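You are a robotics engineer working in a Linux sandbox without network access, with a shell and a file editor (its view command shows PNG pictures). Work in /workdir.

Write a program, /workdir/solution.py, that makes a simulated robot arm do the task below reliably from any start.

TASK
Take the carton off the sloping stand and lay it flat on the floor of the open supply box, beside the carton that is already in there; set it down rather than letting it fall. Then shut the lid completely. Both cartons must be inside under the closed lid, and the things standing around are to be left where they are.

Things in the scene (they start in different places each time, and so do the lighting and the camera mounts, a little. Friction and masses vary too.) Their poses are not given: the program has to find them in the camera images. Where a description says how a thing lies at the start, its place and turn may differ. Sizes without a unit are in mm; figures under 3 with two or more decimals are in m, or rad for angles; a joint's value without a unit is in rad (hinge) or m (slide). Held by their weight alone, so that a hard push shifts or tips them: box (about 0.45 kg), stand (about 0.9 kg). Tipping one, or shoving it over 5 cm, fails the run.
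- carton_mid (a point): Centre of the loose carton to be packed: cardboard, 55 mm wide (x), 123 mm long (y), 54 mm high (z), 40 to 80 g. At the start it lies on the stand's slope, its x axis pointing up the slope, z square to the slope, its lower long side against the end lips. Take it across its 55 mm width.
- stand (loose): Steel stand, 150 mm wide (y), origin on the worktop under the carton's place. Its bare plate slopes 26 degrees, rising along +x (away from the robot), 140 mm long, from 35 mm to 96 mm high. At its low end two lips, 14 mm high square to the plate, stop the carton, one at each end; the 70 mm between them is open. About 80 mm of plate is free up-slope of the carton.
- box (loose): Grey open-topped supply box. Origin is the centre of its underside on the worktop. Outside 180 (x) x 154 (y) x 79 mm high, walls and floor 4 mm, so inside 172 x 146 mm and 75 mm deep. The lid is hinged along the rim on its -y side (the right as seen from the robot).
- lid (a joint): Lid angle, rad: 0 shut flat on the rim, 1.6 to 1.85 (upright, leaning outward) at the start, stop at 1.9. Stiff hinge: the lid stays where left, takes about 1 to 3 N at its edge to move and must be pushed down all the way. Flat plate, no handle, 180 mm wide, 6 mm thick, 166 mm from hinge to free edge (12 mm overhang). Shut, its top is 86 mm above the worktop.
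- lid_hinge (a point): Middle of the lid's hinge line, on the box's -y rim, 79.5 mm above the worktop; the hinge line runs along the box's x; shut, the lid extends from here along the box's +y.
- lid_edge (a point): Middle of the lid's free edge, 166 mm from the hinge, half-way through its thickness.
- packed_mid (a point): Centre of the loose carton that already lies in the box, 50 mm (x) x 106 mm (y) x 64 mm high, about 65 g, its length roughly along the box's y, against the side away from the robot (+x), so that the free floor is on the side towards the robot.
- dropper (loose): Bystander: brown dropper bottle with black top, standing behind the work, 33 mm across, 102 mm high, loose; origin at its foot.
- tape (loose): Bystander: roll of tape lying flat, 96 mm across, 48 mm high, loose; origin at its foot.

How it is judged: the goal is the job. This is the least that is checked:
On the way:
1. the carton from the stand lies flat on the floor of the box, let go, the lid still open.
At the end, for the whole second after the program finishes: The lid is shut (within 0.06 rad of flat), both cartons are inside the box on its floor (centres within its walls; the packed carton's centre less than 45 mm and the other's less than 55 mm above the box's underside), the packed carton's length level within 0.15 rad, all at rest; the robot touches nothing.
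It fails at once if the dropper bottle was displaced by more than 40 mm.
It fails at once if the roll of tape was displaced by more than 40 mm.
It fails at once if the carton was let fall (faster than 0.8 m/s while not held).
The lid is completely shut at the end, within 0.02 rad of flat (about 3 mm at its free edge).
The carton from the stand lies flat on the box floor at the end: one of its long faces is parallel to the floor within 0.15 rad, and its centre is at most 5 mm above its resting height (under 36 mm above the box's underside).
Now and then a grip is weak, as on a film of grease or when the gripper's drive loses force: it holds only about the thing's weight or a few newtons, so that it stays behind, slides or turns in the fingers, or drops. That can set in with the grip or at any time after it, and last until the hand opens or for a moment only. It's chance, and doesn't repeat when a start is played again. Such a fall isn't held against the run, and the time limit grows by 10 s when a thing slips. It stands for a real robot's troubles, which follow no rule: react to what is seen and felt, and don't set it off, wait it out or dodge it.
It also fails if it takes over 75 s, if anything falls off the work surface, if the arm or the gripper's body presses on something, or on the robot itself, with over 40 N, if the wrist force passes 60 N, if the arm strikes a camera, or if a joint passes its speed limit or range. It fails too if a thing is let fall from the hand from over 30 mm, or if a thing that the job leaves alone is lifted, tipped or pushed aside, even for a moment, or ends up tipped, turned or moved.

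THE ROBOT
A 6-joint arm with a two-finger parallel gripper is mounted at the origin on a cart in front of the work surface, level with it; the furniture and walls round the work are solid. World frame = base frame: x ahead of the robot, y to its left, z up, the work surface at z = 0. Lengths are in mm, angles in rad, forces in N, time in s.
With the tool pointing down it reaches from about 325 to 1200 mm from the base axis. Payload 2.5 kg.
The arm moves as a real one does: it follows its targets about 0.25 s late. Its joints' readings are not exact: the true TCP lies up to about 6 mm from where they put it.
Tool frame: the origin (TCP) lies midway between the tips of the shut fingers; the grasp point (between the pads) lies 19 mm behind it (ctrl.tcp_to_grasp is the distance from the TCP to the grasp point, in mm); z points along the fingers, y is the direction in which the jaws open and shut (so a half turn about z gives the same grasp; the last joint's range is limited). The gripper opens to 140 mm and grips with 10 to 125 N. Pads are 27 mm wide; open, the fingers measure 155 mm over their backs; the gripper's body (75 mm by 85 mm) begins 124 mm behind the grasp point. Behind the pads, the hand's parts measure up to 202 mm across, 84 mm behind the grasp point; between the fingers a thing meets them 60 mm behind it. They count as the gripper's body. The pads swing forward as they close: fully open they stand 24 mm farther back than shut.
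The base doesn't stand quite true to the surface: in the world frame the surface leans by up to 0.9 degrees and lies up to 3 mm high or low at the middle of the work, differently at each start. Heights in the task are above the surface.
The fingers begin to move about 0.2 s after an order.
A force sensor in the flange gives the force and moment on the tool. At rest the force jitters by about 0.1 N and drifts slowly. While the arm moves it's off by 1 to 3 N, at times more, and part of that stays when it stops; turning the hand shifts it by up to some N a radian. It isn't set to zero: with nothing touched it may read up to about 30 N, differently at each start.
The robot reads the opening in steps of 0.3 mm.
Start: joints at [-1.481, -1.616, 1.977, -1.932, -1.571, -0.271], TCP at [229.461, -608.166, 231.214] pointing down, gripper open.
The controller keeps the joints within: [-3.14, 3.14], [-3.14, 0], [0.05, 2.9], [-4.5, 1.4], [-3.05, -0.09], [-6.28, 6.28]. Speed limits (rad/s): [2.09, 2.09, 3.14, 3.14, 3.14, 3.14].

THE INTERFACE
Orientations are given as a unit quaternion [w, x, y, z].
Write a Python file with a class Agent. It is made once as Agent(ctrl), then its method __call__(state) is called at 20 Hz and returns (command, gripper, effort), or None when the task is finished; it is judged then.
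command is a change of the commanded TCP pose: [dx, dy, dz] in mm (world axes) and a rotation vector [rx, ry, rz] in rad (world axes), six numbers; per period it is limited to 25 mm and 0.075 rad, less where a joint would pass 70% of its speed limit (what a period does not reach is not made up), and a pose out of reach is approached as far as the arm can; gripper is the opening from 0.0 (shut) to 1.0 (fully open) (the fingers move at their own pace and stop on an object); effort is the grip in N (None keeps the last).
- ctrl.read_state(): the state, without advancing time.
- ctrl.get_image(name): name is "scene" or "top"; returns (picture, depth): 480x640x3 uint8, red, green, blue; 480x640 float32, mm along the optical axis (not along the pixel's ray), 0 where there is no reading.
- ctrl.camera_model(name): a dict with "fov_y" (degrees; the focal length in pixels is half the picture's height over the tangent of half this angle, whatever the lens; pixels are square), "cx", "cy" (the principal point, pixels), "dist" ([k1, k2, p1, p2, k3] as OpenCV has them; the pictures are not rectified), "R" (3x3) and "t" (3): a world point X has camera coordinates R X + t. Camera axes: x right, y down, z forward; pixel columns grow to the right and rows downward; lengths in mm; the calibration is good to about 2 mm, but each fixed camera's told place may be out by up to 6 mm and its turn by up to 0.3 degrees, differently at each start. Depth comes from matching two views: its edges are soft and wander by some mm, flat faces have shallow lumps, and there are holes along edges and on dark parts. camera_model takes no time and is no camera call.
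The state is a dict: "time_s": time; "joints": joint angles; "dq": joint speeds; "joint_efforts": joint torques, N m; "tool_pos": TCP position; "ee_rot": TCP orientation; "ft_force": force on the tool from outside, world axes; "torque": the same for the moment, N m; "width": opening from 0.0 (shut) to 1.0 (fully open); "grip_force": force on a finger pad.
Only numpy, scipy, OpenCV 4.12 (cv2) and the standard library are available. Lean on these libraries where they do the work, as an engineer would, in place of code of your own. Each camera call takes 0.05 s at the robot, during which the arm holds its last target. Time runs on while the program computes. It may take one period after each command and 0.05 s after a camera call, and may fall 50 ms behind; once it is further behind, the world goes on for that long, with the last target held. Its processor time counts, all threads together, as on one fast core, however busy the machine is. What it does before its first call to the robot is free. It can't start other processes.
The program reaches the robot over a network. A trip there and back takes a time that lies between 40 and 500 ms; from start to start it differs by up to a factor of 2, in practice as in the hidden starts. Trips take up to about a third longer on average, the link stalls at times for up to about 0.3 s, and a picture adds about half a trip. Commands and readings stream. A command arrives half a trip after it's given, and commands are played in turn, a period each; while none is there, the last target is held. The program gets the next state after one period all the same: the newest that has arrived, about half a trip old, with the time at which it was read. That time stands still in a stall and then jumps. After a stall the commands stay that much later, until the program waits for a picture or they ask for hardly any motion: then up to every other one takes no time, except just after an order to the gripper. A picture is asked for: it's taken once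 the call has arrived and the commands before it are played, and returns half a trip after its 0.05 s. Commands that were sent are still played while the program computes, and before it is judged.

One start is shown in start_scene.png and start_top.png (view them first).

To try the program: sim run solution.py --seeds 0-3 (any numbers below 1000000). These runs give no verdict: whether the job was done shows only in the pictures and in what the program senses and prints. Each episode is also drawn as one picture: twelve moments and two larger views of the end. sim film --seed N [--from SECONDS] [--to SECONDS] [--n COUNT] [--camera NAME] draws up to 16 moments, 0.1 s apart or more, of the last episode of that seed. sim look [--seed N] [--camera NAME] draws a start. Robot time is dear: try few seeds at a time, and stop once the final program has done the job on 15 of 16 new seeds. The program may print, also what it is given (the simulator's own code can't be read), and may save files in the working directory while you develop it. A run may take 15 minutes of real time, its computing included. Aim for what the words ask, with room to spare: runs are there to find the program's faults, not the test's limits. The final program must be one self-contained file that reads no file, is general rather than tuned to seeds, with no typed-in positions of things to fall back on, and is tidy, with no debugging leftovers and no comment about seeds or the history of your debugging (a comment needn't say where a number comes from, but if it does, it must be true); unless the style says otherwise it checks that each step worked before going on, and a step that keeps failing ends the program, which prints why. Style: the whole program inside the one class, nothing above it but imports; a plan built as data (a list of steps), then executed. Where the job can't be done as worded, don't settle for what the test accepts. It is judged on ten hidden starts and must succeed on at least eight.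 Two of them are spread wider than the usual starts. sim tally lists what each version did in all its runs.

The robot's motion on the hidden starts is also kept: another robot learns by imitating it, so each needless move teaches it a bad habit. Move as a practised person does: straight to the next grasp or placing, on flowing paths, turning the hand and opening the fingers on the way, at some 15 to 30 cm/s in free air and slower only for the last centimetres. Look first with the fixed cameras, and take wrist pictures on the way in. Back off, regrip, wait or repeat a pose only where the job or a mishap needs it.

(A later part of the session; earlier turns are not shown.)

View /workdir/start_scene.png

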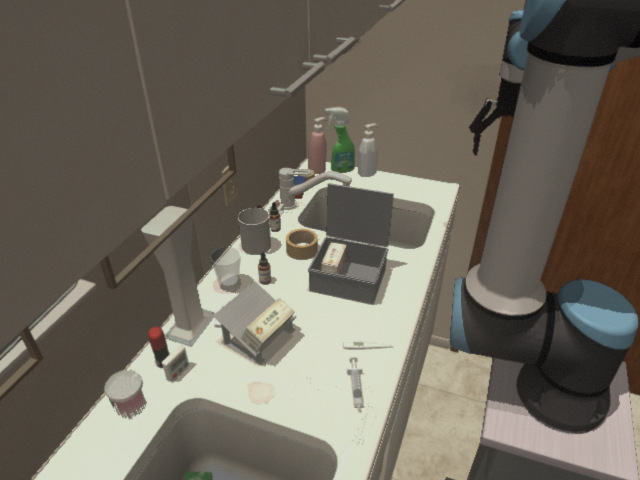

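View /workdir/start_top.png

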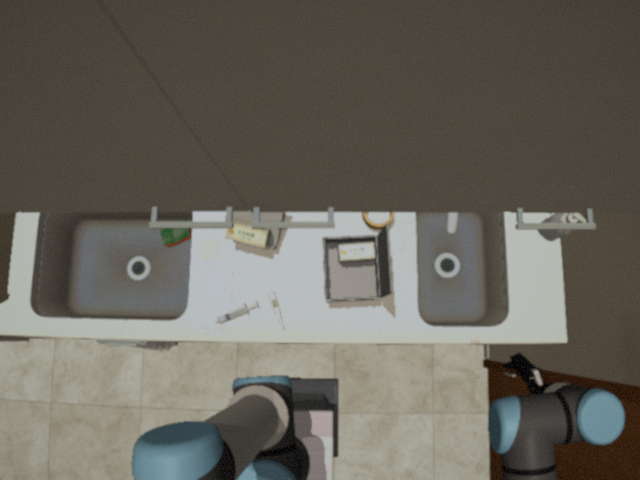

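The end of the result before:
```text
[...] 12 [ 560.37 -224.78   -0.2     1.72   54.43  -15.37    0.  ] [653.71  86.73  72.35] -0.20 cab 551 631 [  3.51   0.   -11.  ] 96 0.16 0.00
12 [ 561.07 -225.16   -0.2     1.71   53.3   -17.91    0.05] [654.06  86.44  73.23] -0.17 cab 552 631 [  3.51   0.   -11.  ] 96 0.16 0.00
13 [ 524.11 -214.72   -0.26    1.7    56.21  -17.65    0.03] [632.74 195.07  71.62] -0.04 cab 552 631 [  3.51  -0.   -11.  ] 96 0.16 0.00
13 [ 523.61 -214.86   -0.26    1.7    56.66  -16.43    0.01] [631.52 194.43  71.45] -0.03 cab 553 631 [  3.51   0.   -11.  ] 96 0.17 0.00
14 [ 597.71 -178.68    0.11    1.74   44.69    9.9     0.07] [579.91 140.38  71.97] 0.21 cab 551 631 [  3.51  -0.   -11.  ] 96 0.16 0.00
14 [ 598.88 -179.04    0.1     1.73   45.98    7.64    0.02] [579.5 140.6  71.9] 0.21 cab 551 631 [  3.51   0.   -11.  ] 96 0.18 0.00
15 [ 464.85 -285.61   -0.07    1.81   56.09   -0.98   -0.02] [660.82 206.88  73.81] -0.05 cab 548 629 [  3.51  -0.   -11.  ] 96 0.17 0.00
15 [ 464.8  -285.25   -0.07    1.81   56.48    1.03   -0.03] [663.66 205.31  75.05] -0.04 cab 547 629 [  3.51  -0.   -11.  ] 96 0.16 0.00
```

```bash
cd /workdir; cat > devtail.py <<'E'

Base = Agent
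import pickle, time
class Spy:
    def __init__(s,c): s.c=c; s.tcp_to_grasp=c.tcp_to_grasp; s.pics=[]
    def camera_model(s,n): return s.c.camera_model(n)
    def read_state(s): return s.c.read_state()
    def get_image(s,n):
        r=s.c.get_image(n); s.pics.append((n,r,s.c.read_state())); return r
class Agent(Base):
    def __init__(s,c):
        s.log=[]; s.marks=[]; s.phase=''
        Base.__init__(s,Spy(c))
        s.plan=[(n,s.wrap(n,a),r and s.wrap('remedy',r)) for n,a,r in s.plan]
    def wrap(s,n,a):
        def g():
            s.phase=n
            try: r=yield from a()
            finally:
                s.marks.append((n,s.state['time_s'],{k:np.copy(getattr(s,k)) for k in('box','carton','hold','target') if hasattr(s,k)},len(s.ctrl.pics)))
            return r
        return g
    def __call__(s,st):
        r=s.hook(Base.__call__(s,st))
        s.log.append((s.phase,st,s.target.copy(),s.opening))
        if r is None:
            s.ctrl.get_image('scene')
            f='data/r_%d.pkl'%time.time_ns(); print(f)
            pickle.dump(dict(log=s.log,marks=s.marks,pics=s.ctrl.pics,worktop=s.worktop,cams={n:(s.ctrl.camera_model(n),c['pose']) for n,c in s.cameras.items()},plate=getattr(s,'plate',None)),open(f,'wb'))
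        return r
    def hook(s,r): return r
E
cat > run.sh <<'E'
#!/bin/bash
# usage: run.sh seeds [extra tail]
cat solution.py devtail.py $2 > dev.py
sim run dev.py --seeds $1 | tee run.log | grep -v 'data/r_'
python3 - <<'P'
import re,os
for blk in re.split(r'(?m)^(?=seed \d+:)',open('run.log').read()):
    a=re.match(r'seed (\d+):',blk);b=re.search(r'data/r_\d+.pkl',blk)
    if a and b: os.rename(b[0],'data/r%s.pkl'%a[1])
P
E
chmod +x run.sh; cat > show.py <<'E'
import sys,pickle,numpy as np
np.set_printoptions(linewidth=200,precision=1,suppress=True)
r=pickle.load(open('data/r%s.pkl'%sys.argv[1],'rb'));Wi=np.linalg.inv(r['worktop'])
t0,t1=map(float,sys.argv[2:4]);k=int(sys.argv[4]) if len(sys.argv)>4 else 1
f0=r['log'][0][1]['ft_force']
for ph,st,T,o in r['log'][::k]:
    if t0<=st['time_s']<=t1: print('%-8s %.2f'%(ph,st['time_s']),T[:3,3],(Wi@np.r_[st['tool_pos'],1])[:3],st['ft_force']-f0,'%.0f %.1f %.1f'%(o,st['width']*140,st['grip_force']))
E
./run.sh 0; python3 show.py 0 3.5 30
```

```text
seed 0: ran (19.47 s, 0.29 s of it while the program computed)
  peaks (forces smoothed over 0.04 s; joint_speed as a share of its limit): {'wrist_N': 49.39, 'joint_speed': 0.34}
  printed:
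    6.0 s, step 'carry': the hand met something (15 N)
    18.0 s: the carton is packed and the lid is shut.
seed 0 drawn, picture: /workdir/pics/film_20_0.png
1 run
grasp    3.53 [560.3  46.  196.7] [517.9 -39.4 227.4] [ 2.6 -0.6 -0.6] 96 95.9 0.0
grasp    3.58 [566.4  56.7 191.9] [523.8 -27.9 223.5] [ 2.1 -1.2  0.9] 96 95.9 0.0
grasp    3.63 [572.4  67.2 187. ] [529.8 -16.5 219.5] [ 1.2 -1.2 -0.7] 96 95.9 0.0
grasp    3.67 [578.4  77.5 181.9] [534.8  -7.  216.1] [ 1.  -1.1  0.8] 96 95.9 0.0
grasp    3.73 [584.5  87.3 176.5] [541.7   6.2 211.2] [ 2.1 -0.8  0.8] 96 95.9 0.0
grasp    3.78 [590.5  96.7 170.9] [547.7  17.4 206.9] [ 2.2 -1.4  1.8] 96 95.9 0.0
grasp    3.83 [596.5 105.5 164.9] [553.7  28.5 202.5] [ 2.6 -1.4  1.7] 96 95.9 0.0
grasp    3.88 [602.5 113.3 158.5] [558.7  37.6 198.7] [ 3.  -0.5  1.3] 96 95.9 0.0
grasp    3.93 [608.  119.6 151.7] [565.8  50.1 193.3] [ 1.3 -0.4  0.1] 96 95.9 0.0
grasp    3.98 [612.8 123.5 145. ] [571.8  60.5 188.4] [ 1.3 -0.6  2.2] 96 95.9 0.0
grasp    4.03 [616.4 124.8 138.7] [577.8  70.7 183.3] [ 1.3 -0.7  1.9] 96 95.9 0.0
grasp    4.08 [619.6 124.  132.1] [583.8  80.4 178. ] [ 2.7 -2.   1.4] 96 95.9 0.0
grasp    4.13 [623.2 123.  124.4] [589.7  89.5 172.3] [ 2.5 -2.8  1.2] 96 95.9 0.0
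grasp    4.18 [626.5 122.  117.3] [595.4  97.6 166.4] [ 2.7 -1.7  1.1] 96 95.9 0.0
grasp    4.23 [629.6 121.1 110.8] [600.7 104.6 160.2] [ 2.5 -1.5  1.6] 96 95.9 0.0
grasp    4.28 [632.4 120.3 104.8] [605.5 110.  153.9] [ 2.4 -0.3  1.1] 96 95.9 0.0
grasp    4.33 [634.9 119.6  99.3] [609.9 113.9 147.4] [ 2.  -0.5  1.3] 96 95.9 0.0
grasp    4.38 [637.3 118.9  94.3] [614.1 116.6 140.6] [ 1.2 -0.2  1. ] 96 95.9 0.0
grasp    4.43 [639.5 118.2  89.6] [617.9 118.3 133.8] [ 2.1 -0.4  1.3] 96 95.9 0.0
grasp    4.48 [641.5 117.6  85.2] [621.5 119.2 127.1] [ 2.2 -0.1  1. ] 96 95.9 0.0
grasp    4.53 [643.5 117.1  81.1] [624.3 119.5 121.7] [ 2.8 -0.3  1.1] 96 95.9 0.0
grasp    4.58 [645.3 116.6  77.3] [628.  119.6 114.4] [ 2.8 -1.2  1.1] 96 95.9 0.0
grasp    4.63 [647.  116.1  73.6] [630.8 119.4 108.5] [ 2.8 -0.8  0.9] 96 95.9 0.0
grasp    4.68 [648.5 115.6  70.2] [633.5 119.  102.9] [ 2.1 -2.4  1.7] 96 95.9 0.0
grasp    4.73 [650.  115.2  67.1] [636.  118.7  97.7] [ 2.9 -1.7  1.4] 96 95.9 0.0
grasp    4.78 [651.  114.9  64.9] [638.3 118.2  92.8] [ 1.9 -1.6  0.8] 96 95.9 0.0
grasp    4.83 [651.5 114.7  63.9] [640.4 117.7  88.2] [ 2.6 -1.3  0.9] 96 95.9 0.0
grasp    4.88 [651.5 114.7  63.9] [642.4 117.3  83.9] [ 2.7 -1.5  1.5] 0 95.9 0.0
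grasp    4.93 [651.5 114.7  63.9] [644.2 116.8  79.9] [ 3.  -0.4  1.1] 0 95.9 0.0
grasp    4.98 [651.5 114.7  63.9] [645.9 116.3  76.2] [ 3.1 -1.6  1.3] 0 95.9 0.0
grasp    5.03 [651.5 114.7  63.9] [647.3 115.9  73. ] [ 3.  -1.5  1. ] 0 95.9 0.0
grasp    5.08 [651.5 114.7  63.9] [648.5 115.6  70.4] [ 2.6 -1.3  0.6] 0 95.9 0.0
grasp    5.13 [651.5 114.7  63.9] [649.3 115.3  68.6] [ 1.9 -1.6  0.5] 0 95.9 0.0
grasp    5.17 [651.5 114.7  63.9] [649.9 115.2  67.4] [ 2.  -2.1  1.1] 0 93.6 0.0
grasp    5.23 [651.5 114.7  63.9] [650.4 115.   66.1] [ 2.7 -1.7  1.4] 0 79.8 0.0
grasp    5.28 [651.5 114.7  63.9] [650.7 114.9  65.4] [ 2.7 -1.5  1. ] 0 67.4 0.0
grasp    5.33 [651.5 114.7  63.9] [651.  114.9  64.9] [-4.8  0.6  9.8] 0 55.0 8.4
carry    5.38 [651.  114.9  64.9] [651.4 114.8  65. ] [-3.   0.1 12.3] 0 54.7 20.8
carry    5.43 [650.1 115.2  67. ] [651.7 114.8  65. ] [-3.4 -0.5 12.9] 0 54.7 20.8
carry    5.48 [648.3 115.7  70.8] [651.8 114.8  64.9] [-3.6 -0.6 14. ] 0 54.7 20.9
carry    5.53 [645.8 116.4  76.1] [652.  114.7  64.9] [-3.4 -0.8 13.7] 0 54.7 20.9
carry    5.58 [642.6 117.3  82.9] [651.9 114.8  65. ] [ 1.8 -1.1  6.6] 0 54.7 20.2
carry    5.63 [639.1 118.4  90.4] [651.3 114.9  64.9] [ 2.2 -1.1 -0. ] 0 54.7 20.0
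carry    5.68 [635.5 119.4  98. ] [650.6 115.   65.6] [ 3.  -1.6  0.2] 0 54.7 20.0
carry    5.73 [631.8 120.5 105.9] [649.7 115.2  67.4] [ 3.5 -1.8  0.8] 0 54.7 20.0
carry    5.78 [628.4 121.5 113.3] [648.3 115.6  70.1] [ 3.1 -2.  -0.1] 0 54.7 20.0
carry    5.83 [634.4 119.7 100.2] [646.5 116.1  74.1] [ 3.3 -1.6 -0.7] 0 54.7 20.0
carry    5.88 [640.5 117.9  87.1] [644.3 116.8  78.9] [ 3.  -2.2  0.6] 0 54.7 20.0
carry    5.93 [646.5 116.1  74.1] [641.8 117.6  84.6] [ 3.6 -0.9  0.4] 0 54.7 20.0
remedy   5.98 [646.5 116.1  74.1] [639.2 118.4  90.7] [ 2.1 -0.3  2.3] 0 54.7 20.0
remedy   6.03 [646.5 116.1  74.1] [637.6 119.   95. ] [ 1.8 -0.7  2.8] 0 54.7 20.0
remedy   6.08 [646.5 116.1  74.1] [637.5 119.1  95.8] [ 1.5 -0.4  2.3] 0 54.7 20.0
remedy   6.13 [646.5 116.1  74.1] [638.7 118.8  93.2] [ 1.6 -1.5  1.4] 0 54.7 20.0
remedy   6.18 [646.5 116.1  74.1] [640.2 118.2  89.2] [ 2.4 -1.4  1.1] 0 54.7 20.0
remedy   6.23 [646.5 116.1  74.1] [641.7 117.7  85.3] [ 2.  -1.8  0.3] 0 54.7 20.0
remedy   6.28 [646.5 116.1  74.1] [642.9 117.3  82.2] [ 1.9 -1.2  0. ] 0 54.7 20.0
remedy   6.33 [646.5 116.1  74.1] [643.9 116.9  79.8] [ 2.5 -1.3  0.6] 0 54.7 20.0
remedy   6.38 [646.5 116.1  74.1] [644.6 116.7  78.1] [ 2.7 -1.4  0.5] 0 54.7 20.0
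remedy   6.43 [646.5 116.1  74.1] [645.1 116.5  76.8] [ 2.2 -1.3  0.6] 0 54.7 20.0
remedy   6.48 [646.5 116.1  74.1] [645.5 116.4  75.9] [ 2.2 -1.2  0.8] 0 54.7 20.0
carry    6.53 [646.1 116.3  75. ] [645.8 116.3  75.3] [ 2.2 -1.6  0.8] 0 54.7 20.0
carry    6.58 [645.1 116.6  77.1] [646.  116.3  74.9] [ 2.4 -1.1  0.8] 0 54.7 20.0
carry    6.63 [643.3 117.1  80.9] [646.1 116.2  74.6] [ 2.2 -0.9  0.8] 0 54.7 20.0
carry    6.67 [640.8 117.8  86.3] [646.2 116.2  74.4] [ 2.3 -0.9  0.9] 0 54.7 20.0
carry    6.72 [637.6 118.7  93.1] [646.3 116.2  74.4] [ 2.8 -1.   0.7] 0 54.7 20.0
carry    6.78 [634.1 119.8 100.7] [646.  116.3  74.6] [ 2.3 -1.2  0.3] 0 54.7 20.0
carry    6.83 [630.4 120.8 108.5] [645.5 116.4  75.7] [ 2.5 -1.2 -0.1] 0 54.7 20.0
carry    6.88 [627.  121.8 115.8] [644.6 116.6  77.5] [ 3.3 -1.   0.3] 0 54.7 20.0
carry    6.92 [624.4 122.6 121.5] [643.5 116.9  79.8] [ 2.4 -0.9  0. ] 0 54.7 20.0
carry    6.98 [622.4 123.2 125.7] [641.5 117.5  84.3] [ 2.8 -1.2 -0.3] 0 54.7 20.0
carry    7.03 [621.1 123.4 128.4] [639.3 118.2  89.2] [ 3.5 -2.3 -0.2] 0 54.7 20.0
carry    7.08 [619.1 121.7 130.5] [636.8 119.   94.9] [ 3.  -1.2  0.2] 0 54.7 20.0
carry    7.13 [616.4 117.9 132.2] [634.1 119.8 100.9] [ 2.1 -1.   1.1] 0 54.7 20.0
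carry    7.18 [613.  112.6 133.7] [631.5 120.6 106.8] [ 2.2 -0.6  1. ] 0 54.7 20.0
carry    7.23 [608.9 105.8 135. ] [629.1 121.3 112.1] [ 2.7 -0.1  0.4] 0 54.7 20.0
carry    7.28 [604.3  97.4 136.2] [626.8 121.6 116.9] [ 2.9 -0.9  0.6] 0 54.7 20.0
carry    7.33 [598.9  87.6 137.2] [624.4 121.2 120.9] [ 2.6 -0.7  0.4] 0 54.7 20.0
carry    7.38 [593.3  76.9 138. ] [622.3 120.1 123.7] [ 3.2 -0.1  0.7] 0 54.7 20.0
carry    7.43 [587.6  66.  138.7] [619.1 117.3 127. ] [ 2.8 -0.1  0.5] 0 54.7 20.0
carry    7.48 [581.9  54.9 139.3] [616.  113.4 129.4] [2.8 0.5 0.5] 0 54.7 20.0
carry    7.53 [576.2  43.8 139.7] [613.1 109.1 131.1] [3.  0.4 0.4] 0 54.7 20.0
carry    7.58 [570.5  32.5 140.1] [608.5 101.6 133.1] [ 3.7 -0.1 -0.2] 0 54.7 20.0
carry    7.62 [564.9  21.2 140.4] [604.8  95.2 134.3] [ 2.1  0.1 -0.7] 0 54.7 20.0
carry    7.68 [559.2   9.8 140.6] [599.4  85.1 135.7] [ 1.4 -0.5  0.7] 0 54.7 20.0
carry    7.73 [553.5  -1.7 140.7] [594.4  75.7 136.7] [2.  0.7 0.6] 0 54.7 20.0
carry    7.78 [547.9 -13.1 140.9] [590.2  67.4 137.5] [2.1 0.2 0.3] 0 54.7 20.0
carry    7.83 [542.2 -24.6 140.9] [584.   55.3 138.2] [2.7 0.3 0.7] 0 54.7 20.0
carry    7.88 [536.6 -36.1 141. ] [578.6  44.6 138.8] [2.2 0.1 1.2] 0 54.7 20.0
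carry    7.93 [531.  -47.7 141. ] [573.1  33.7 139.2] [2.2 1.4 1. ] 0 54.7 20.0
carry    7.98 [525.4 -59.2 140.9] [567.6  22.6 139.5] [ 1.1 -0.8  0.2] 0 54.7 20.0
carry    8.03 [519.8 -70.7 140.8] [562.1  11.4 139.8] [ 2.2 -1.2 -0.4] 0 54.7 20.0
carry    8.08 [514.2 -82.2 140.6] [556.5   0.1 140. ] [2.2 0.3 0.4] 0 54.7 20.0
carry    8.13 [508.6 -93.6 140.3] [550.9 -11.2 140.2] [ 1.6 -1.  -0.3] 0 54.7 20.0
carry    8.18 [ 503.1 -104.9  139.9] [545.3 -22.6 140.3] [1.9 0.2 0.1] 0 54.7 20.0
carry    8.23 [ 497.7 -116.1  139.3] [539.7 -33.9 140.3] [ 1.8 -0.6  0.8] 0 54.7 20.0
carry    8.28 [ 492.3 -127.1  138.7] [534.2 -45.4 140.3] [ 2.5 -0.1 -0.6] 0 54.7 20.0
carry    8.33 [ 487.  -138.   137.8] [528.6 -56.8 140.3] [ 2.1 -2.1  0.6] 0 54.7 20.0
carry    8.38 [ 481.8 -148.7  136.8] [523.  -68.1 140.1] [ 1.  -0.4  0.7] 0 54.7 20.0
carry    8.43 [ 476.7 -159.   135.6] [517.5 -79.5 139.9] [ 0.9 -1.2 -0.1] 0 54.7 20.0
carry    8.48 [ 471.8 -169.1  134.2] [511.9 -90.8 139.6] [ 1.3 -0.7  0.7] 0 54.7 20.0
carry    8.53 [ 467.1 -178.7  132.5] [ 506.5 -101.9  139.2] [ 1.8  1.1 -0.9] 0 54.7 20.0
carry    8.58 [ 462.7 -187.9  130.4] [ 501.  -113.   138.6] [ 1.6 -0.1 -1.4] 0 54.7 20.0
carry    8.62 [ 458.5 -196.4  127.9] [ 496.6 -122.1  138.1] [ 1.3 -1.7 -1.2] 0 54.7 20.0
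carry    8.68 [ 454.9 -203.8  124.9] [ 490.4 -134.6  137.2] [ 1.3 -0.9 -1.4] 0 54.7 20.0
carry    8.73 [ 452.1 -209.5  121.5] [ 485.2 -145.1  136.2] [2.7 0.2 0.2] 0 54.7 20.0
carry    8.78 [ 450.2 -213.4  117.8] [ 480.2 -155.2  134.9] [ 2.8 -0.1 -0.2] 0 54.7 20.0
carry    8.83 [ 449.3 -215.4  114.3] [ 475.3 -165.1  133.5] [ 0.9 -0.2 -1. ] 0 54.7 20.0
carry    8.88 [ 449.  -215.9  111.9] [ 470.7 -174.4  131.7] [ 0.8 -0.3 -1. ] 0 54.7 20.0
carry    8.93 [ 449.  -215.9  111. ] [ 466.4 -183.   129.6] [-0.9 -0.7 -0.2] 0 54.7 20.0
carry    8.98 [ 449.  -215.9  111. ] [ 462.5 -190.7  127.1] [ 0.4 -1.   0.5] 0 54.7 20.0
carry    9.03 [ 449.  -215.9  111. ] [ 459.2 -197.2  124.4] [ 1.  -1.8  0.9] 0 54.7 20.0
carry    9.08 [ 449.  -215.9  111. ] [ 456.5 -202.4  121.5] [-0.2 -1.2 -0.2] 0 54.7 20.0
carry    9.12 [ 449.  -215.9  111. ] [ 454.7 -205.7  119.3] [ 1.  -0.5 -0.2] 0 54.7 20.0
carry    9.18 [ 449.  -215.9  111. ] [ 452.7 -209.1  116.7] [ 0.8 -0.8 -0.5] 0 54.7 20.0
carry    9.23 [ 449.  -215.9  111. ] [ 451.6 -211.2  115. ] [ 0.4 -0.2 -1.2] 0 54.7 20.0
carry    9.28 [ 449.  -215.9  111. ] [ 450.8 -212.6  113.9] [ 1.1 -0.3 -0.4] 0 54.7 20.0
carry    9.32 [ 449.  -215.9  111. ] [ 450.3 -213.5  113.1] [ 1.2  0.2 -0.7] 0 54.7 20.0
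carry    9.38 [ 449.  -215.9  111. ] [ 449.8 -214.3  112.3] [ 1.3  0.3 -1.1] 0 54.7 20.0
carry    9.43 [ 449.  -215.9  111. ] [ 449.6 -214.8  111.9] [ 0.7 -0.1 -0.8] 0 54.7 20.0
set down 9.45 [ 448.4 -215.5  110.6] [ 449.5 -215.   111.8] [ 0.7  0.1 -0.9] 0 54.7 20.0
set down 9.76 [ 446.5 -214.5  109. ] [ 449.  -215.8  111. ] [ 0.8 -0.5 -0.6] 0 54.7 20.0
set down 9.81 [ 444.3 -213.2  105.5] [ 449.  -215.8  111. ] [ 0.8 -0.5 -0.6] 0 54.7 20.0
set down 9.86 [ 442.7 -212.3  100. ] [ 449.  -215.8  111. ] [ 0.6 -0.4 -0.7] 0 54.7 20.0
set down 9.91 [ 442.  -211.9   93.6] [ 448.9 -215.8  110.9] [ 0.9 -0.6 -0.4] 0 54.7 20.0
set down 9.96 [ 442.  -211.9   86.7] [ 448.6 -215.7  110.6] [ 1.  -0.8 -0.1] 0 54.7 20.0
set down 10.01 [ 442.  -211.9   79.3] [ 447.9 -215.3  109.8] [ 0.5 -0.2 -0.5] 0 54.7 20.0
set down 10.06 [ 442.  -211.9   72. ] [ 446.9 -214.8  108.2] [1.5 0.9 0.4] 0 54.7 20.0
set down 10.11 [ 442.  -211.9   64.9] [ 445.9 -214.2  105.5] [0.8 0.2 0.6] 0 54.7 20.0
set down 10.16 [ 442.  -211.9   58.4] [ 445.  -213.7  101.8] [ 0.6  0.7 -0.4] 0 54.7 20.0
set down 10.21 [ 442.  -211.9   52.5] [ 444.2 -213.2   97.1] [-0.   0.3 -0.4] 0 54.7 20.0
set down 10.26 [ 442.  -211.9   47.2] [ 443.7 -212.9   91.8] [-0.2  0.  -0.5] 0 54.7 20.0
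set down 10.31 [ 442.  -211.9   42.6] [ 443.3 -212.7   85.9] [ 0.6 -0.6 -0.2] 0 54.7 20.0
set down 10.36 [ 442.  -211.9   38.5] [ 443.  -212.6   79.7] [ 0.8 -0.9 -0.3] 0 54.7 20.0
set down 10.41 [ 442.  -211.9   35. ] [ 442.8 -212.4   73.4] [ 0.1  0.4 -0.3] 0 54.7 20.0
set down 10.46 [ 442.  -211.9   31.9] [ 442.6 -212.3   67.2] [ 1.1  0.3 -1.4] 0 54.7 20.0
set down 10.51 [ 442.  -211.9   29.2] [ 442.5 -212.3   61.3] [ 0.8 -0.3 -0.3] 0 54.7 20.0
set down 10.56 [ 442.  -211.9   26.9] [ 442.4 -212.2   55.8] [ 1.1  0.1 -0.6] 0 54.7 20.0
set down 10.61 [ 442.  -211.9   25. ] [ 442.3 -212.2   50.7] [ 1.3 -0.8 -0.8] 0 54.7 20.0
set down 10.66 [ 442.  -211.9   24.1] [ 442.2 -212.1   46. ] [ 1.8 -0.9 -0.5] 0 54.7 20.0
set down 10.71 [ 442.  -211.9   24.1] [ 442.1 -212.    41.8] [ 0.8 -0.5 -0.1] 0 54.7 20.0
set down 10.76 [ 442.  -211.9   24.1] [ 442.1 -212.    38.1] [-0.  -0.6 -0.1] 0 54.7 20.0
set down 10.81 [ 442.  -211.9   24.1] [ 442.1 -211.9   34.8] [ 0.5 -0.6 -0.5] 0 54.7 20.0
set down 10.86 [ 442.  -211.9   24.1] [ 442.  -211.9   31.9] [ 0.5 -0.1 -0.8] 0 54.7 20.0
set down 10.91 [ 442.  -211.9   24.1] [ 442.  -211.8   29.7] [ 1.6 -0.1 -1.2] 0 54.7 20.0
set down 10.95 [ 442.  -211.9   23.4] [ 442.  -211.8   28.3] [ 1.3 -0.1 -1.3] 0 54.7 20.0
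set down 11.00 [ 442.  -211.9   22.7] [ 441.9 -211.8   27. ] [ 1.3  0.1 -1.5] 0 54.7 20.0
set down 11.06 [ 442.  -211.9   22. ] [ 441.9 -211.8   26. ] [ 1.1 -0.3 -0.7] 0 54.7 20.0
set down 11.11 [ 442.  -211.9   21.3] [ 441.9 -211.8   25.4] [ 0.4 -0.3 -1.1] 0 54.7 20.0
set down 11.16 [ 442.  -211.9   20.6] [ 442.  -211.8   24.9] [ 0.2  0.  -1. ] 0 54.7 20.0
set down 11.21 [ 442.  -211.9   19.9] [ 442.  -211.9   24.4] [ 0.5  0.1 -1.1] 0 54.7 20.0
set down 11.26 [ 442.  -211.9   19.2] [ 442.  -211.8   23.8] [ 0.2 -0.5 -0.7] 0 54.7 20.0
set down 11.31 [ 442.  -211.9   18.5] [ 442.  -211.9   23.3] [ 0.3 -0.2 -0.9] 0 54.7 20.0
set down 11.36 [ 442.  -211.9   17.8] [ 442.  -211.8   22.7] [ 0.1 -0.  -0.8] 0 54.7 20.0
set down 11.41 [ 442.  -211.9   17.1] [ 442.  -211.8   22. ] [ 0.8 -0.3 -0.9] 0 54.7 20.0
set down 11.46 [ 442.  -211.9   16.4] [ 442.  -211.8   21.4] [ 1.2 -0.2 -0.8] 0 54.7 20.0
set down 11.51 [ 442.  -211.9   15.7] [ 442.  -211.9   20.7] [0.5 1.  0.6] 0 54.7 20.2
set down 11.56 [ 442.  -211.9   20.4] [ 442.2 -212.    20.4] [-7.3 10.7 33.4] 0 54.7 22.9
set down 11.61 [ 442.  -211.9   20.4] [ 442.6 -212.4   20.2] [-7.3  9.1 39.3] 66 54.7 23.4
set down 11.66 [ 442.  -211.9   20.4] [ 442.8 -212.7   19.9] [-9.2  9.2 37.2] 66 54.7 23.2
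set down 11.70 [ 442.  -211.9   20.4] [ 442.9 -212.9   19.5] [-11.7  10.4  48.5] 66 54.7 24.5
set down 11.76 [ 442.  -211.9   20.4] [ 442.9 -213.    19.5] [-9.6  8.4 37.9] 66 54.7 23.6
set down 11.80 [ 442.  -211.9   20.4] [ 442.8 -212.9   19.6] [-0.6  0.1 14.6] 66 54.7 21.6
set down 11.86 [ 442.  -211.9   20.4] [ 442.7 -212.7   19.7] [ 2.1 -1.5  3.4] 66 54.7 20.7
set down 11.91 [ 442.  -211.9   20.4] [ 442.4 -212.3   19.7] [1.4 0.1 0.1] 66 58.8 0.0
shut lid 11.96 [ 442.  -211.9   21.8] [ 442.1 -212.    19.7] [ 1.7  0.1 -0.3] 66 65.7 0.0
shut lid 12.18 [ 442.  -211.9   23.9] [ 442.  -211.9   20.2] [ 1.2 -0.2 -0.3] 66 66.0 0.0
shut lid 12.22 [ 442.  -211.9   28.2] [ 442.  -211.9   20.3] [ 1.   0.2 -0.3] 66 66.0 0.0
shut lid 12.28 [ 442.  -211.9   34.3] [ 442.  -211.9   20.3] [ 1.1 -0.1 -0.5] 66 66.0 0.0
shut lid 12.32 [ 442.  -211.9   42.1] [ 442.  -211.8   20.5] [ 0.9  0.5 -0.5] 66 66.0 0.0
shut lid 12.38 [ 442.  -211.9   50.6] [ 441.9 -211.8   21.1] [ 0.8  0.3 -0.6] 66 66.0 0.0
shut lid 12.43 [ 442.  -211.9   59.3] [ 441.9 -211.8   22.2] [ 0.8  0.4 -1.3] 66 66.0 0.0
shut lid 12.47 [ 442.  -211.9   68.4] [ 441.9 -211.8   24.3] [ 0.8  0.3 -0.4] 66 66.0 0.0
shut lid 12.53 [ 442.  -211.9   78. ] [ 441.9 -211.8   27.6] [ 0.5  0.7 -1.2] 66 66.0 0.0
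shut lid 12.57 [ 442.  -211.9   88.7] [ 441.9 -211.8   32.1] [ 1.   0.9 -0.9] 66 66.0 0.0
shut lid 12.62 [ 443.2 -212.3  100.7] [ 442.  -211.9   36.6] [ 0.3  0.2 -0.4] 66 66.0 0.0
shut lid 12.68 [ 445.5 -213.2  113.5] [ 442.1 -212.    44. ] [ 0.3 -0.3 -1.1] 66 66.0 0.0
shut lid 12.72 [ 448.4 -214.3  126.6] [ 442.2 -212.1   51.3] [ 0.7 -0.1 -0.4] 66 66.0 0.0
shut lid 12.78 [ 451.8 -215.5  139.8] [ 442.3 -212.2   59.3] [ 0.9  0.4 -1.6] 66 66.0 0.0
shut lid 12.82 [ 455.4 -217.3  152.9] [ 442.6 -212.4   68.1] [ 0.8 -0.2 -0.9] 0 66.0 0.0
shut lid 12.88 [ 459.  -220.1  166. ] [ 443.2 -212.7   77.9] [ 0.2  0.3 -0.8] 0 66.0 0.0
shut lid 12.92 [ 462.5 -223.7  178.9] [ 444.1 -213.1   86.6] [ 0.5 -0.6 -1.3] 0 66.0 0.0
shut lid 12.97 [ 465.9 -228.   191.7] [ 446.  -213.8   99.6] [ 1.8 -0.4 -0.2] 0 66.0 0.0
shut lid 13.03 [ 469.2 -233.   204.2] [ 448.2 -214.8  111.4] [ 0.7 -1.  -0.4] 0 66.0 0.0
shut lid 13.07 [ 472.5 -238.5  216.6] [ 450.7 -216.   123.6] [ 1.6  0.7 -0.4] 0 66.0 0.0
shut lid 13.12 [ 475.8 -244.4  228.9] [ 453.  -217.4  133.9] [-0.2  1.1  0.1] 0 63.6 0.0
shut lid 13.18 [ 479.  -251.2  240.6] [ 456.5 -220.   148.6] [0.9 0.7 0.3] 0 49.8 0.0
shut lid 13.22 [ 482.2 -259.2  251.5] [ 459.6 -222.8  161.2] [ 0.3 -0.1 -0.2] 0 37.4 0.0
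shut lid 13.28 [ 485.3 -268.9  261.1] [ 462.8 -226.3  173.8] [ 0.2  0.9 -1.3] 0 24.8 0.0
shut lid 13.32 [ 487.9 -279.4  268.2] [ 466.  -230.3  186.4] [ 1.2 -0.4 -0.1] 0 12.4 0.0
shut lid 13.38 [ 490.1 -290.4  272.6] [ 469.2 -234.9  198.9] [ 0.8  1.7 -0.8] 0 1.2 0.0
shut lid 13.43 [ 491.9 -302.2  274.5] [ 472.4 -240.2  211.1] [1.2 1.6 0.9] 0 0.0 0.0
shut lid 13.47 [ 493.4 -314.6  274.2] [ 475.6 -246.4  222.9] [0.1 1.3 1. ] 0 0.0 0.0
shut lid 13.53 [ 494.6 -325.3  272.4] [ 478.7 -253.4  233.8] [0.3 1.7 0.4] 0 0.0 0.0
shut lid 13.57 [ 495.6 -333.7  269.1] [ 481.7 -261.4  243.7] [1.2 0.4 0.5] 0 0.0 0.0
shut lid 13.62 [ 496.3 -339.5  264.3] [ 484.4 -270.3  252. ] [0.3 0.3 0.2] 0 0.0 0.0
shut lid 13.68 [ 496.6 -342.9  258.3] [ 486.9 -279.9  258.5] [1.2 0.6 1.5] 0 0.0 0.0
shut lid 13.72 [ 496.8 -344.1  250.6] [ 488.7 -288.3  262.4] [0.6 1.1 0.7] 0 0.0 0.0
shut lid 13.78 [ 496.7 -343.6  241.8] [ 490.9 -300.1  265.8] [ 0.7 -0.4  2.6] 0 0.0 0.0
shut lid 13.82 [ 496.5 -342.   234.4] [ 492.5 -309.6  266.7] [ 0.  -0.6  0.8] 0 0.0 0.0
shut lid 13.88 [ 496.2 -338.9  229. ] [ 493.7 -318.   266. ] [0.4 0.  1.1] 0 0.0 0.0
shut lid 13.93 [ 495.7 -334.8  226.2] [ 494.7 -325.   263.5] [ 0.5 -1.8  1.4] 0 0.0 0.0
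shut lid 13.97 [ 495.1 -329.3  225.5] [ 495.4 -330.5  259.6] [-0.1 -0.9  3. ] 0 0.0 0.0
shut lid 14.03 [ 494.3 -323.1  225.1] [ 495.9 -334.2  254.4] [ 0.2 -1.2  0.6] 0 0.0 0.0
shut lid 14.07 [ 493.6 -316.6  224.8] [ 496.1 -336.4  248.8] [ 1.3 -0.6  0.9] 0 0.0 0.0
shut lid 14.12 [ 492.8 -309.9  224.7] [ 496.1 -337.   243.4] [ 1.1 -0.4 -0.1] 0 0.0 0.0
shut lid 14.18 [ 492.  -302.8  224.6] [ 495.9 -336.   238.5] [ 0.7 -0.5  0.1] 0 0.0 0.0
shut lid 14.22 [ 491.1 -295.3  224. ] [ 495.6 -333.8  234.8] [ 0.9 -0.1 -0.2] 0 0.0 0.0
shut lid 14.28 [ 490.2 -287.4  223.1] [ 495.2 -330.6  231.9] [ 0.9 -1.3 -0.4] 0 0.0 0.0
shut lid 14.32 [ 489.2 -279.2  221.6] [ 494.7 -326.4  229.8] [ 1.1 -0.5 -0.5] 0 0.0 0.0
shut lid 14.38 [ 488.2 -270.6  219.4] [ 494.2 -321.4  228.3] [ 1.  -1.4  0.4] 0 0.0 0.0
shut lid 14.43 [ 487.2 -261.7  216.6] [ 493.7 -315.9  227.2] [ 0.5 -2.4  1.5] 0 -0.0 0.8
shut lid 14.47 [ 486.2 -252.6  213. ] [ 493.1 -309.8  226.4] [ 1.2 -2.2  2. ] 0 0.0 0.8
shut lid 14.53 [ 485.1 -243.8  208.8] [ 492.3 -303.2  225.4] [ 1.1 -1.9  2.7] 0 0.0 0.9
shut lid 14.57 [ 484.1 -235.1  203.9] [ 491.6 -296.   224.3] [ 1.3 -2.4  2.7] 0 -0.0 0.9
shut lid 14.62 [ 483.2 -226.9  198.4] [ 490.8 -288.4  222.9] [ 0.7 -2.4  2.2] 0 -0.0 0.9
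shut lid 14.68 [ 482.2 -219.   192.4] [ 489.9 -280.4  221. ] [ 1.1 -1.5  2.1] 0 -0.0 0.8
shut lid 14.72 [ 481.4 -211.6  185.7] [ 489.  -272.2  218.7] [ 0.8 -2.5  2.9] 0 -0.0 0.8
shut lid 14.78 [ 480.6 -204.7  178.6] [ 488.1 -263.8  215.8] [ 1.4 -1.4  3.7] 0 -0.0 0.8
shut lid 14.82 [ 479.8 -198.3  171. ] [ 487.1 -255.3  212.2] [ 0.1 -0.7  2.9] 0 -0.0 0.8
shut lid 14.88 [ 479.2 -192.4  162.9] [ 486.2 -247.   208.1] [ 1.2 -1.7  1.9] 0 -0.0 0.8
shut lid 14.93 [ 478.6 -187.2  154.5] [ 485.3 -238.8  203.4] [ 0.9 -1.2  2. ] 0 -0.0 0.8
shut lid 14.97 [ 478.  -182.8  146.2] [ 484.4 -230.8  198.2] [0.4 0.1 2.4] 0 -0.0 0.7
shut lid 15.03 [ 477.6 -179.3  138.3] [ 483.5 -223.2  192.3] [ 0.3 -0.6  2.3] 0 -0.0 0.7
shut lid 15.07 [ 477.3 -176.6  131.1] [ 482.7 -215.9  185.9] [0.5 0.3 3.4] 0 -0.0 0.7
shut lid 15.12 [ 477.1 -174.6  124.5] [ 481.9 -209.1  179. ] [0.  0.6 2.5] 0 -0.0 0.7
shut lid 15.18 [ 476.9 -173.   118.6] [ 481.2 -202.8  171.7] [1.  1.  2.9] 0 -0.0 0.7
shut lid 15.22 [ 476.8 -171.8  113.3] [ 480.5 -197.1  164.1] [1.1 1.1 2.2] 0 -0.0 0.6
shut lid 15.28 [ 476.7 -171.   108.5] [ 479.8 -192.1  156.5] [1.3 0.7 1.6] 0 -0.0 0.6
shut lid 15.32 [ 476.6 -170.3  104.3] [ 479.3 -187.7  148.9] [0.1 1.3 1. ] 0 -0.0 0.6
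shut lid 15.38 [ 476.5 -169.9  100.6] [ 478.8 -183.9  141.7] [ 1.4 -0.1  1.8] 0 -0.0 0.6
shut lid 15.42 [ 476.5 -169.5   97.4] [ 478.4 -181.3  136. ] [0.5 0.5 2.5] 0 -0.0 0.5
shut lid 15.47 [ 476.5 -169.2   94.7] [ 478.  -178.2  128.5] [0.9 0.5 1.5] 0 -0.0 0.5
shut lid 15.53 [ 476.4 -169.    92.5] [ 477.7 -176.2  122.6] [1.1 0.4 0.7] 0 -0.0 0.5
shut lid 15.57 [ 476.4 -168.9   91.6] [ 477.4 -174.5  117.2] [ 1.3 -0.1  1.7] 0 -0.0 0.5
shut lid 15.62 [ 476.4 -168.9   91.6] [ 477.2 -173.1  112.3] [2.6 1.2 1.1] 0 -0.0 0.5
shut lid 15.68 [ 476.4 -168.9   91.6] [ 477.1 -172.1  108. ] [2.2 0.7 1.1] 0 -0.0 0.5
shut lid 15.72 [ 476.4 -168.9   91.6] [ 477.  -171.3  104.1] [2.4 0.5 1. ] 0 -0.0 0.4
shut lid 15.78 [ 476.4 -168.9   91.6] [ 476.8 -170.6  100.8] [1.7 0.7 0.2] 0 -0.0 0.4
shut lid 15.82 [ 476.4 -168.9   91.6] [ 476.7 -170.1   98.2] [ 1.5 -0.1  0.5] 0 -0.0 0.4
shut lid 15.88 [ 476.4 -168.9   91.4] [ 476.7 -169.8   96.4] [ 1.7 -0.   0.9] 0 -0.0 0.4
shut lid 15.93 [ 476.4 -168.9   90.7] [ 476.6 -169.6   94.9] [1.8 0.3 0.1] 0 -0.0 0.4
shut lid 15.97 [ 476.4 -168.9   90. ] [ 476.6 -169.4   93.9] [1.6 0.3 0.7] 0 -0.0 0.4
shut lid 16.02 [ 476.4 -168.9   89.3] [ 476.6 -169.3   93.3] [ 1.8 -0.7  1.1] 0 -0.0 0.4
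shut lid 16.07 [ 476.4 -168.9   88.6] [ 476.6 -169.2   92.7] [ 1.6 -0.4  1.3] 0 -0.0 0.4
shut lid 16.12 [ 476.4 -168.9   87.9] [ 476.6 -169.2   92.3] [ 1.6 -0.2  0.8] 0 -0.0 0.4
shut lid 16.18 [ 476.4 -168.9   87.2] [ 476.6 -169.1   91.8] [ 1.4 -0.2  1.1] 0 -0.0 0.4
shut lid 16.23 [ 476.4 -168.9   86.5] [ 476.6 -169.1   91.3] [ 1.7 -0.1  1.1] 0 -0.0 0.4
shut lid 16.27 [ 476.4 -168.9   85.8] [ 476.6 -169.1   90.8] [ 1.5 -0.4  1.6] 0 -0.0 0.4
shut lid 16.32 [ 476.4 -168.9   85.1] [ 476.6 -169.1   90.1] [1.1 0.2 1.5] 0 -0.0 0.4
shut lid 16.37 [ 476.4 -168.9   84.6] [ 476.6 -169.    89.6] [ 1.1 -0.   1.5] 0 -0.0 0.4
shut lid 16.40 [ 476.4 -168.9   84.1] [ 476.5 -169.    89.1] [0.7 0.1 1.1] 0 -0.0 0.4
shut lid 16.40 [ 476.4 -168.9   84.1] [ 476.5 -169.    89.1] [0.7 0.1 1.1] 0 -0.0 0.4
shut lid 16.52 [ 476.4 -168.9   83.4] [ 476.5 -169.    87.4] [1.5 1.  1.1] 0 -0.0 0.4
shut lid 16.57 [ 476.4 -168.9   82.7] [ 476.5 -168.9   86.8] [1.5 0.8 0.9] 0 -0.0 0.4
shut lid 16.62 [ 476.4 -168.9   82. ] [ 476.5 -168.9   86.3] [1.2 1.  0.9] 0 -0.0 0.4
shut lid 16.68 [ 476.4 -168.9   81.3] [ 476.5 -168.9   85.9] [1.1 1.1 1.2] 0 -0.0 0.4
shut lid 16.73 [ 476.4 -168.9   80.6] [ 476.5 -168.9   85.4] [1.  1.3 0.8] 0 -0.0 0.4
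shut lid 16.77 [ 476.4 -168.9   79.9] [ 476.5 -168.9   84.9] [1. 1. 1.] 0 -0.0 0.4
shut lid 16.82 [ 476.4 -168.9   79.3] [ 476.5 -168.9   84.3] [1.3 1.1 1.2] 0 -0.0 0.4
shut lid 16.88 [ 476.4 -168.9   78.8] [ 476.5 -168.9   83.8] [0.  2.2 6.9] 0 -0.0 3.4
shut lid 16.93 [ 476.4 -168.9   83.4] [ 476.7 -169.    83.4] [-5.7  6.6 21.1] 0 0.0 10.5
shut lid 16.98 [ 476.4 -168.9   84.3] [ 477.  -169.3   83.3] [-7.8  7.5 29.1] 0 0.0 14.4
shut lid 17.02 [ 476.4 -168.9   86.8] [ 477.3 -169.5   83. ] [-10.3   9.5  38.6] 0 0.0 18.9
shut lid 17.07 [ 476.4 -168.9   90.9] [ 477.6 -169.8   82.8] [-12.3  11.9  47.3] 0 0.0 23.2
shut lid 17.12 [ 476.4 -168.9   96.8] [ 477.9 -170.    82.9] [-11.7  11.2  45.8] 0 0.0 22.5
shut lid 17.18 [ 476.4 -168.9  104.3] [ 477.8 -169.9   83.1] [-7.6  8.  33.4] 0 0.0 16.5
shut lid 17.23 [ 476.4 -168.9  113.4] [ 477.6 -169.8   83.5] [ 0.2  1.3 14.3] 0 -0.0 7.0
shut lid 17.27 [ 476.4 -168.9  122.5] [ 477.2 -169.5   84.1] [ 1.3 -0.3 -0.4] 0 -0.0 0.0
shut lid 17.32 [ 476.4 -168.9  130.1] [ 476.5 -169.1   85.3] [ 0.4  0.  -1.2] 0 -0.0 0.0
shut lid 17.37 [ 476.4 -168.9  135.9] [ 476.4 -168.9   87.4] [ 0.9 -0.4 -1.2] 0 -0.0 0.0
shut lid 17.43 [ 476.4 -168.9  140.1] [ 476.3 -168.9   91.8] [ 0.3  0.1 -1.5] 0 -0.0 0.0
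shut lid 17.48 [ 476.4 -168.9  142.6] [ 476.4 -169.    97. ] [ 1.3  0.6 -1.8] 0 -0.0 0.0
shut lid 17.52 [ 476.4 -168.9  143.4] [ 476.5 -169.1  102. ] [ 0.9  1.  -1.7] 0 -0.0 0.0
shut lid 17.57 [ 476.4 -168.9  143.4] [ 476.6 -169.2  109.7] [ 0.5  0.8 -1. ] 0 -0.0 0.0
shut lid 17.62 [ 476.4 -168.9  143.4] [ 476.8 -169.2  116.4] [ 0.9  0.8 -0.7] 0 -0.0 0.0
shut lid 17.68 [ 476.4 -168.9  143.4] [ 476.8 -169.3  122.5] [0.3 0.8 0.2] 0 -0.0 0.0
shut lid 17.73 [ 476.4 -168.9  143.4] [ 476.9 -169.3  127.9] [0.  0.3 0.2] 0 -0.0 0.0
shut lid 17.77 [ 476.4 -168.9  143.4] [ 476.8 -169.3  132.2] [0.7 0.5 0.3] 0 -0.0 0.0
```

View /workdir/pics/film_20_0.png

```bash
cd /workdir; python3 - <<'E'
import pickle,numpy as np
np.set_printoptions(linewidth=200,precision=2,suppress=True)
r=pickle.load(open('data/r0.pkl','rb'))
for n,t,d,k in r['marks']: print(n,t,d['box'],d['carton'][:3,3],d['carton'][2,:3],d.get('hold',np.eye(4))[:3,3],k)
import cv2
cv2.imwrite('pics/a.png',np.vstack([np.hstack([cv2.resize(p[1][0][130:380,230:450,::-1],None,fx=2.2,fy=2.2) for p in r['pics'][2:]]),np.hstack([cv2.resize(cv2.applyColorMap(np.clip((p[1][1][130:380,230:450]-1000)/2,0,255).astype('u1'),cv2.COLORMAP_TURBO),None,fx=2.2,fy=2.2) for p in r['pics'][2:]])]))
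E
```

View /workdir/pics/a.png

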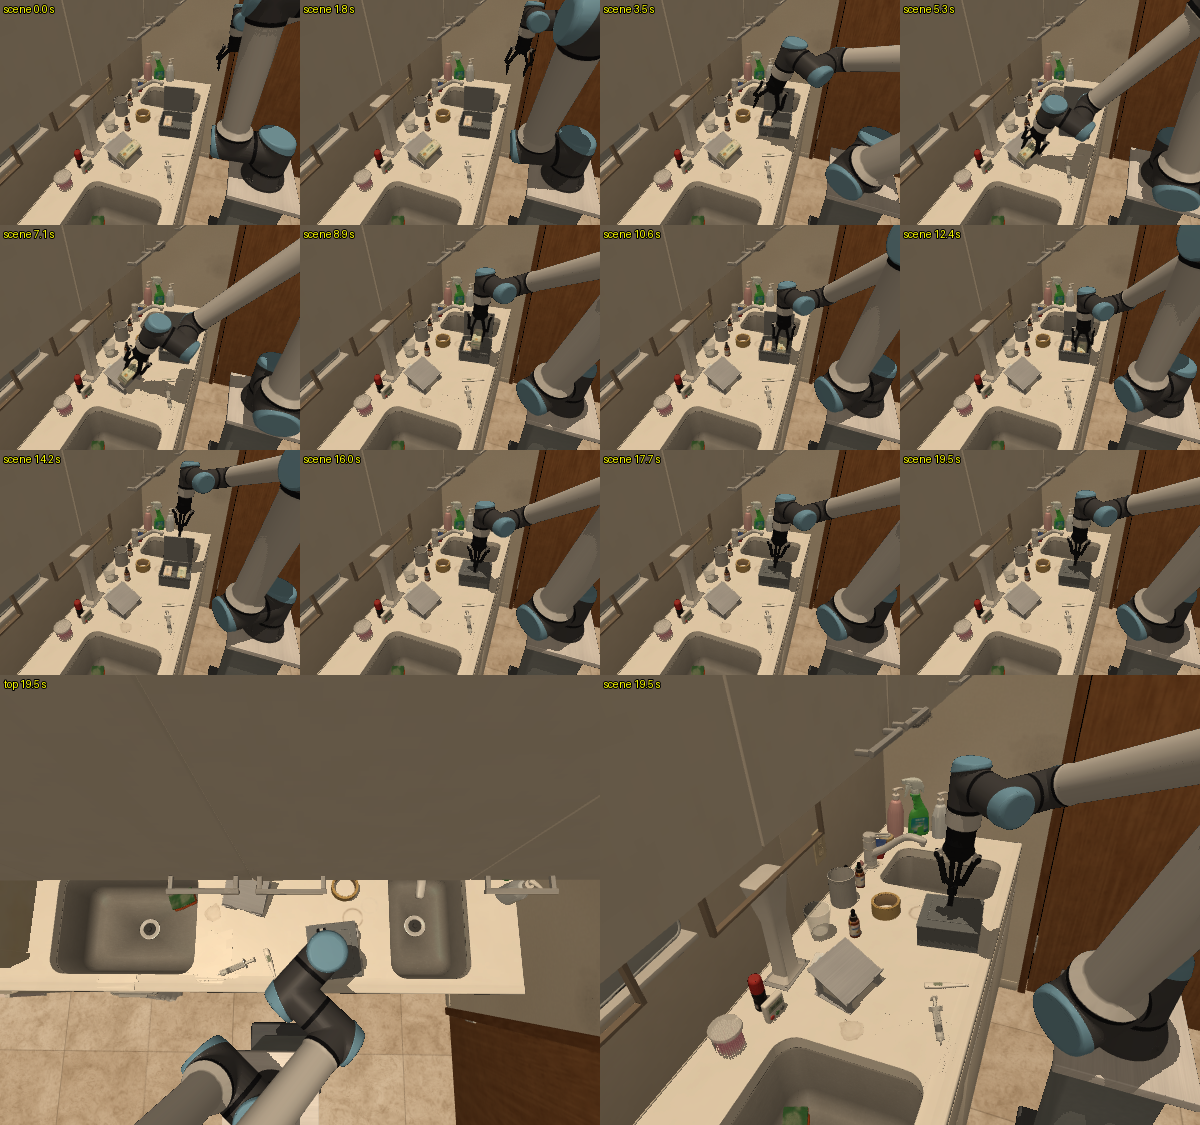

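```text
survey 0.0917 [ 481.45 -212.16    0.12    1.64   48.25   10.4     0.05] [643.85 116.98  72.27] [0.44 0.   0.9 ] [0. 0. 0.] 2
grasp 5.3833 [ 481.45 -212.16    0.12    1.64   48.25   10.4     0.05] [643.85 116.98  72.27] [0.44 0.   0.9 ] [  0.   0. -11.] 2
carry 5.9833 [ 481.45 -212.16    0.12    1.64   48.25   10.4     0.05] [643.85 116.98  72.27] [0.44 0.   0.9 ] [  0.   0. -11.] 2
remedy 6.5333 [ 481.45 -212.16    0.12    1.64   48.25   10.4     0.05] [643.85 116.98  72.27] [0.44 0.   0.9 ] [  0.   0. -11.] 2
carry 9.7083 [ 481.45 -212.16    0.12    1.64   48.25   10.4     0.05] [ 456.06 -219.81  122.69] [0.   0.05 1.  ] [  4.84  -6.5  -11.63] 3
set down 12.1167 [ 481.45 -212.16    0.12    1.64   48.25   10.4     0.05] [ 448.38 -214.42   32.9 ] [-0.03  0.07  1.  ] [  4.84  -6.5  -11.63] 4
shut lid 17.9667 [ 486.03 -213.51    0.12   -0.01   48.25   10.4     0.05] [ 448.38 -214.42   32.9 ] [-0.03  0.07  1.  ] [  4.84  -6.5  -11.63] 5
```

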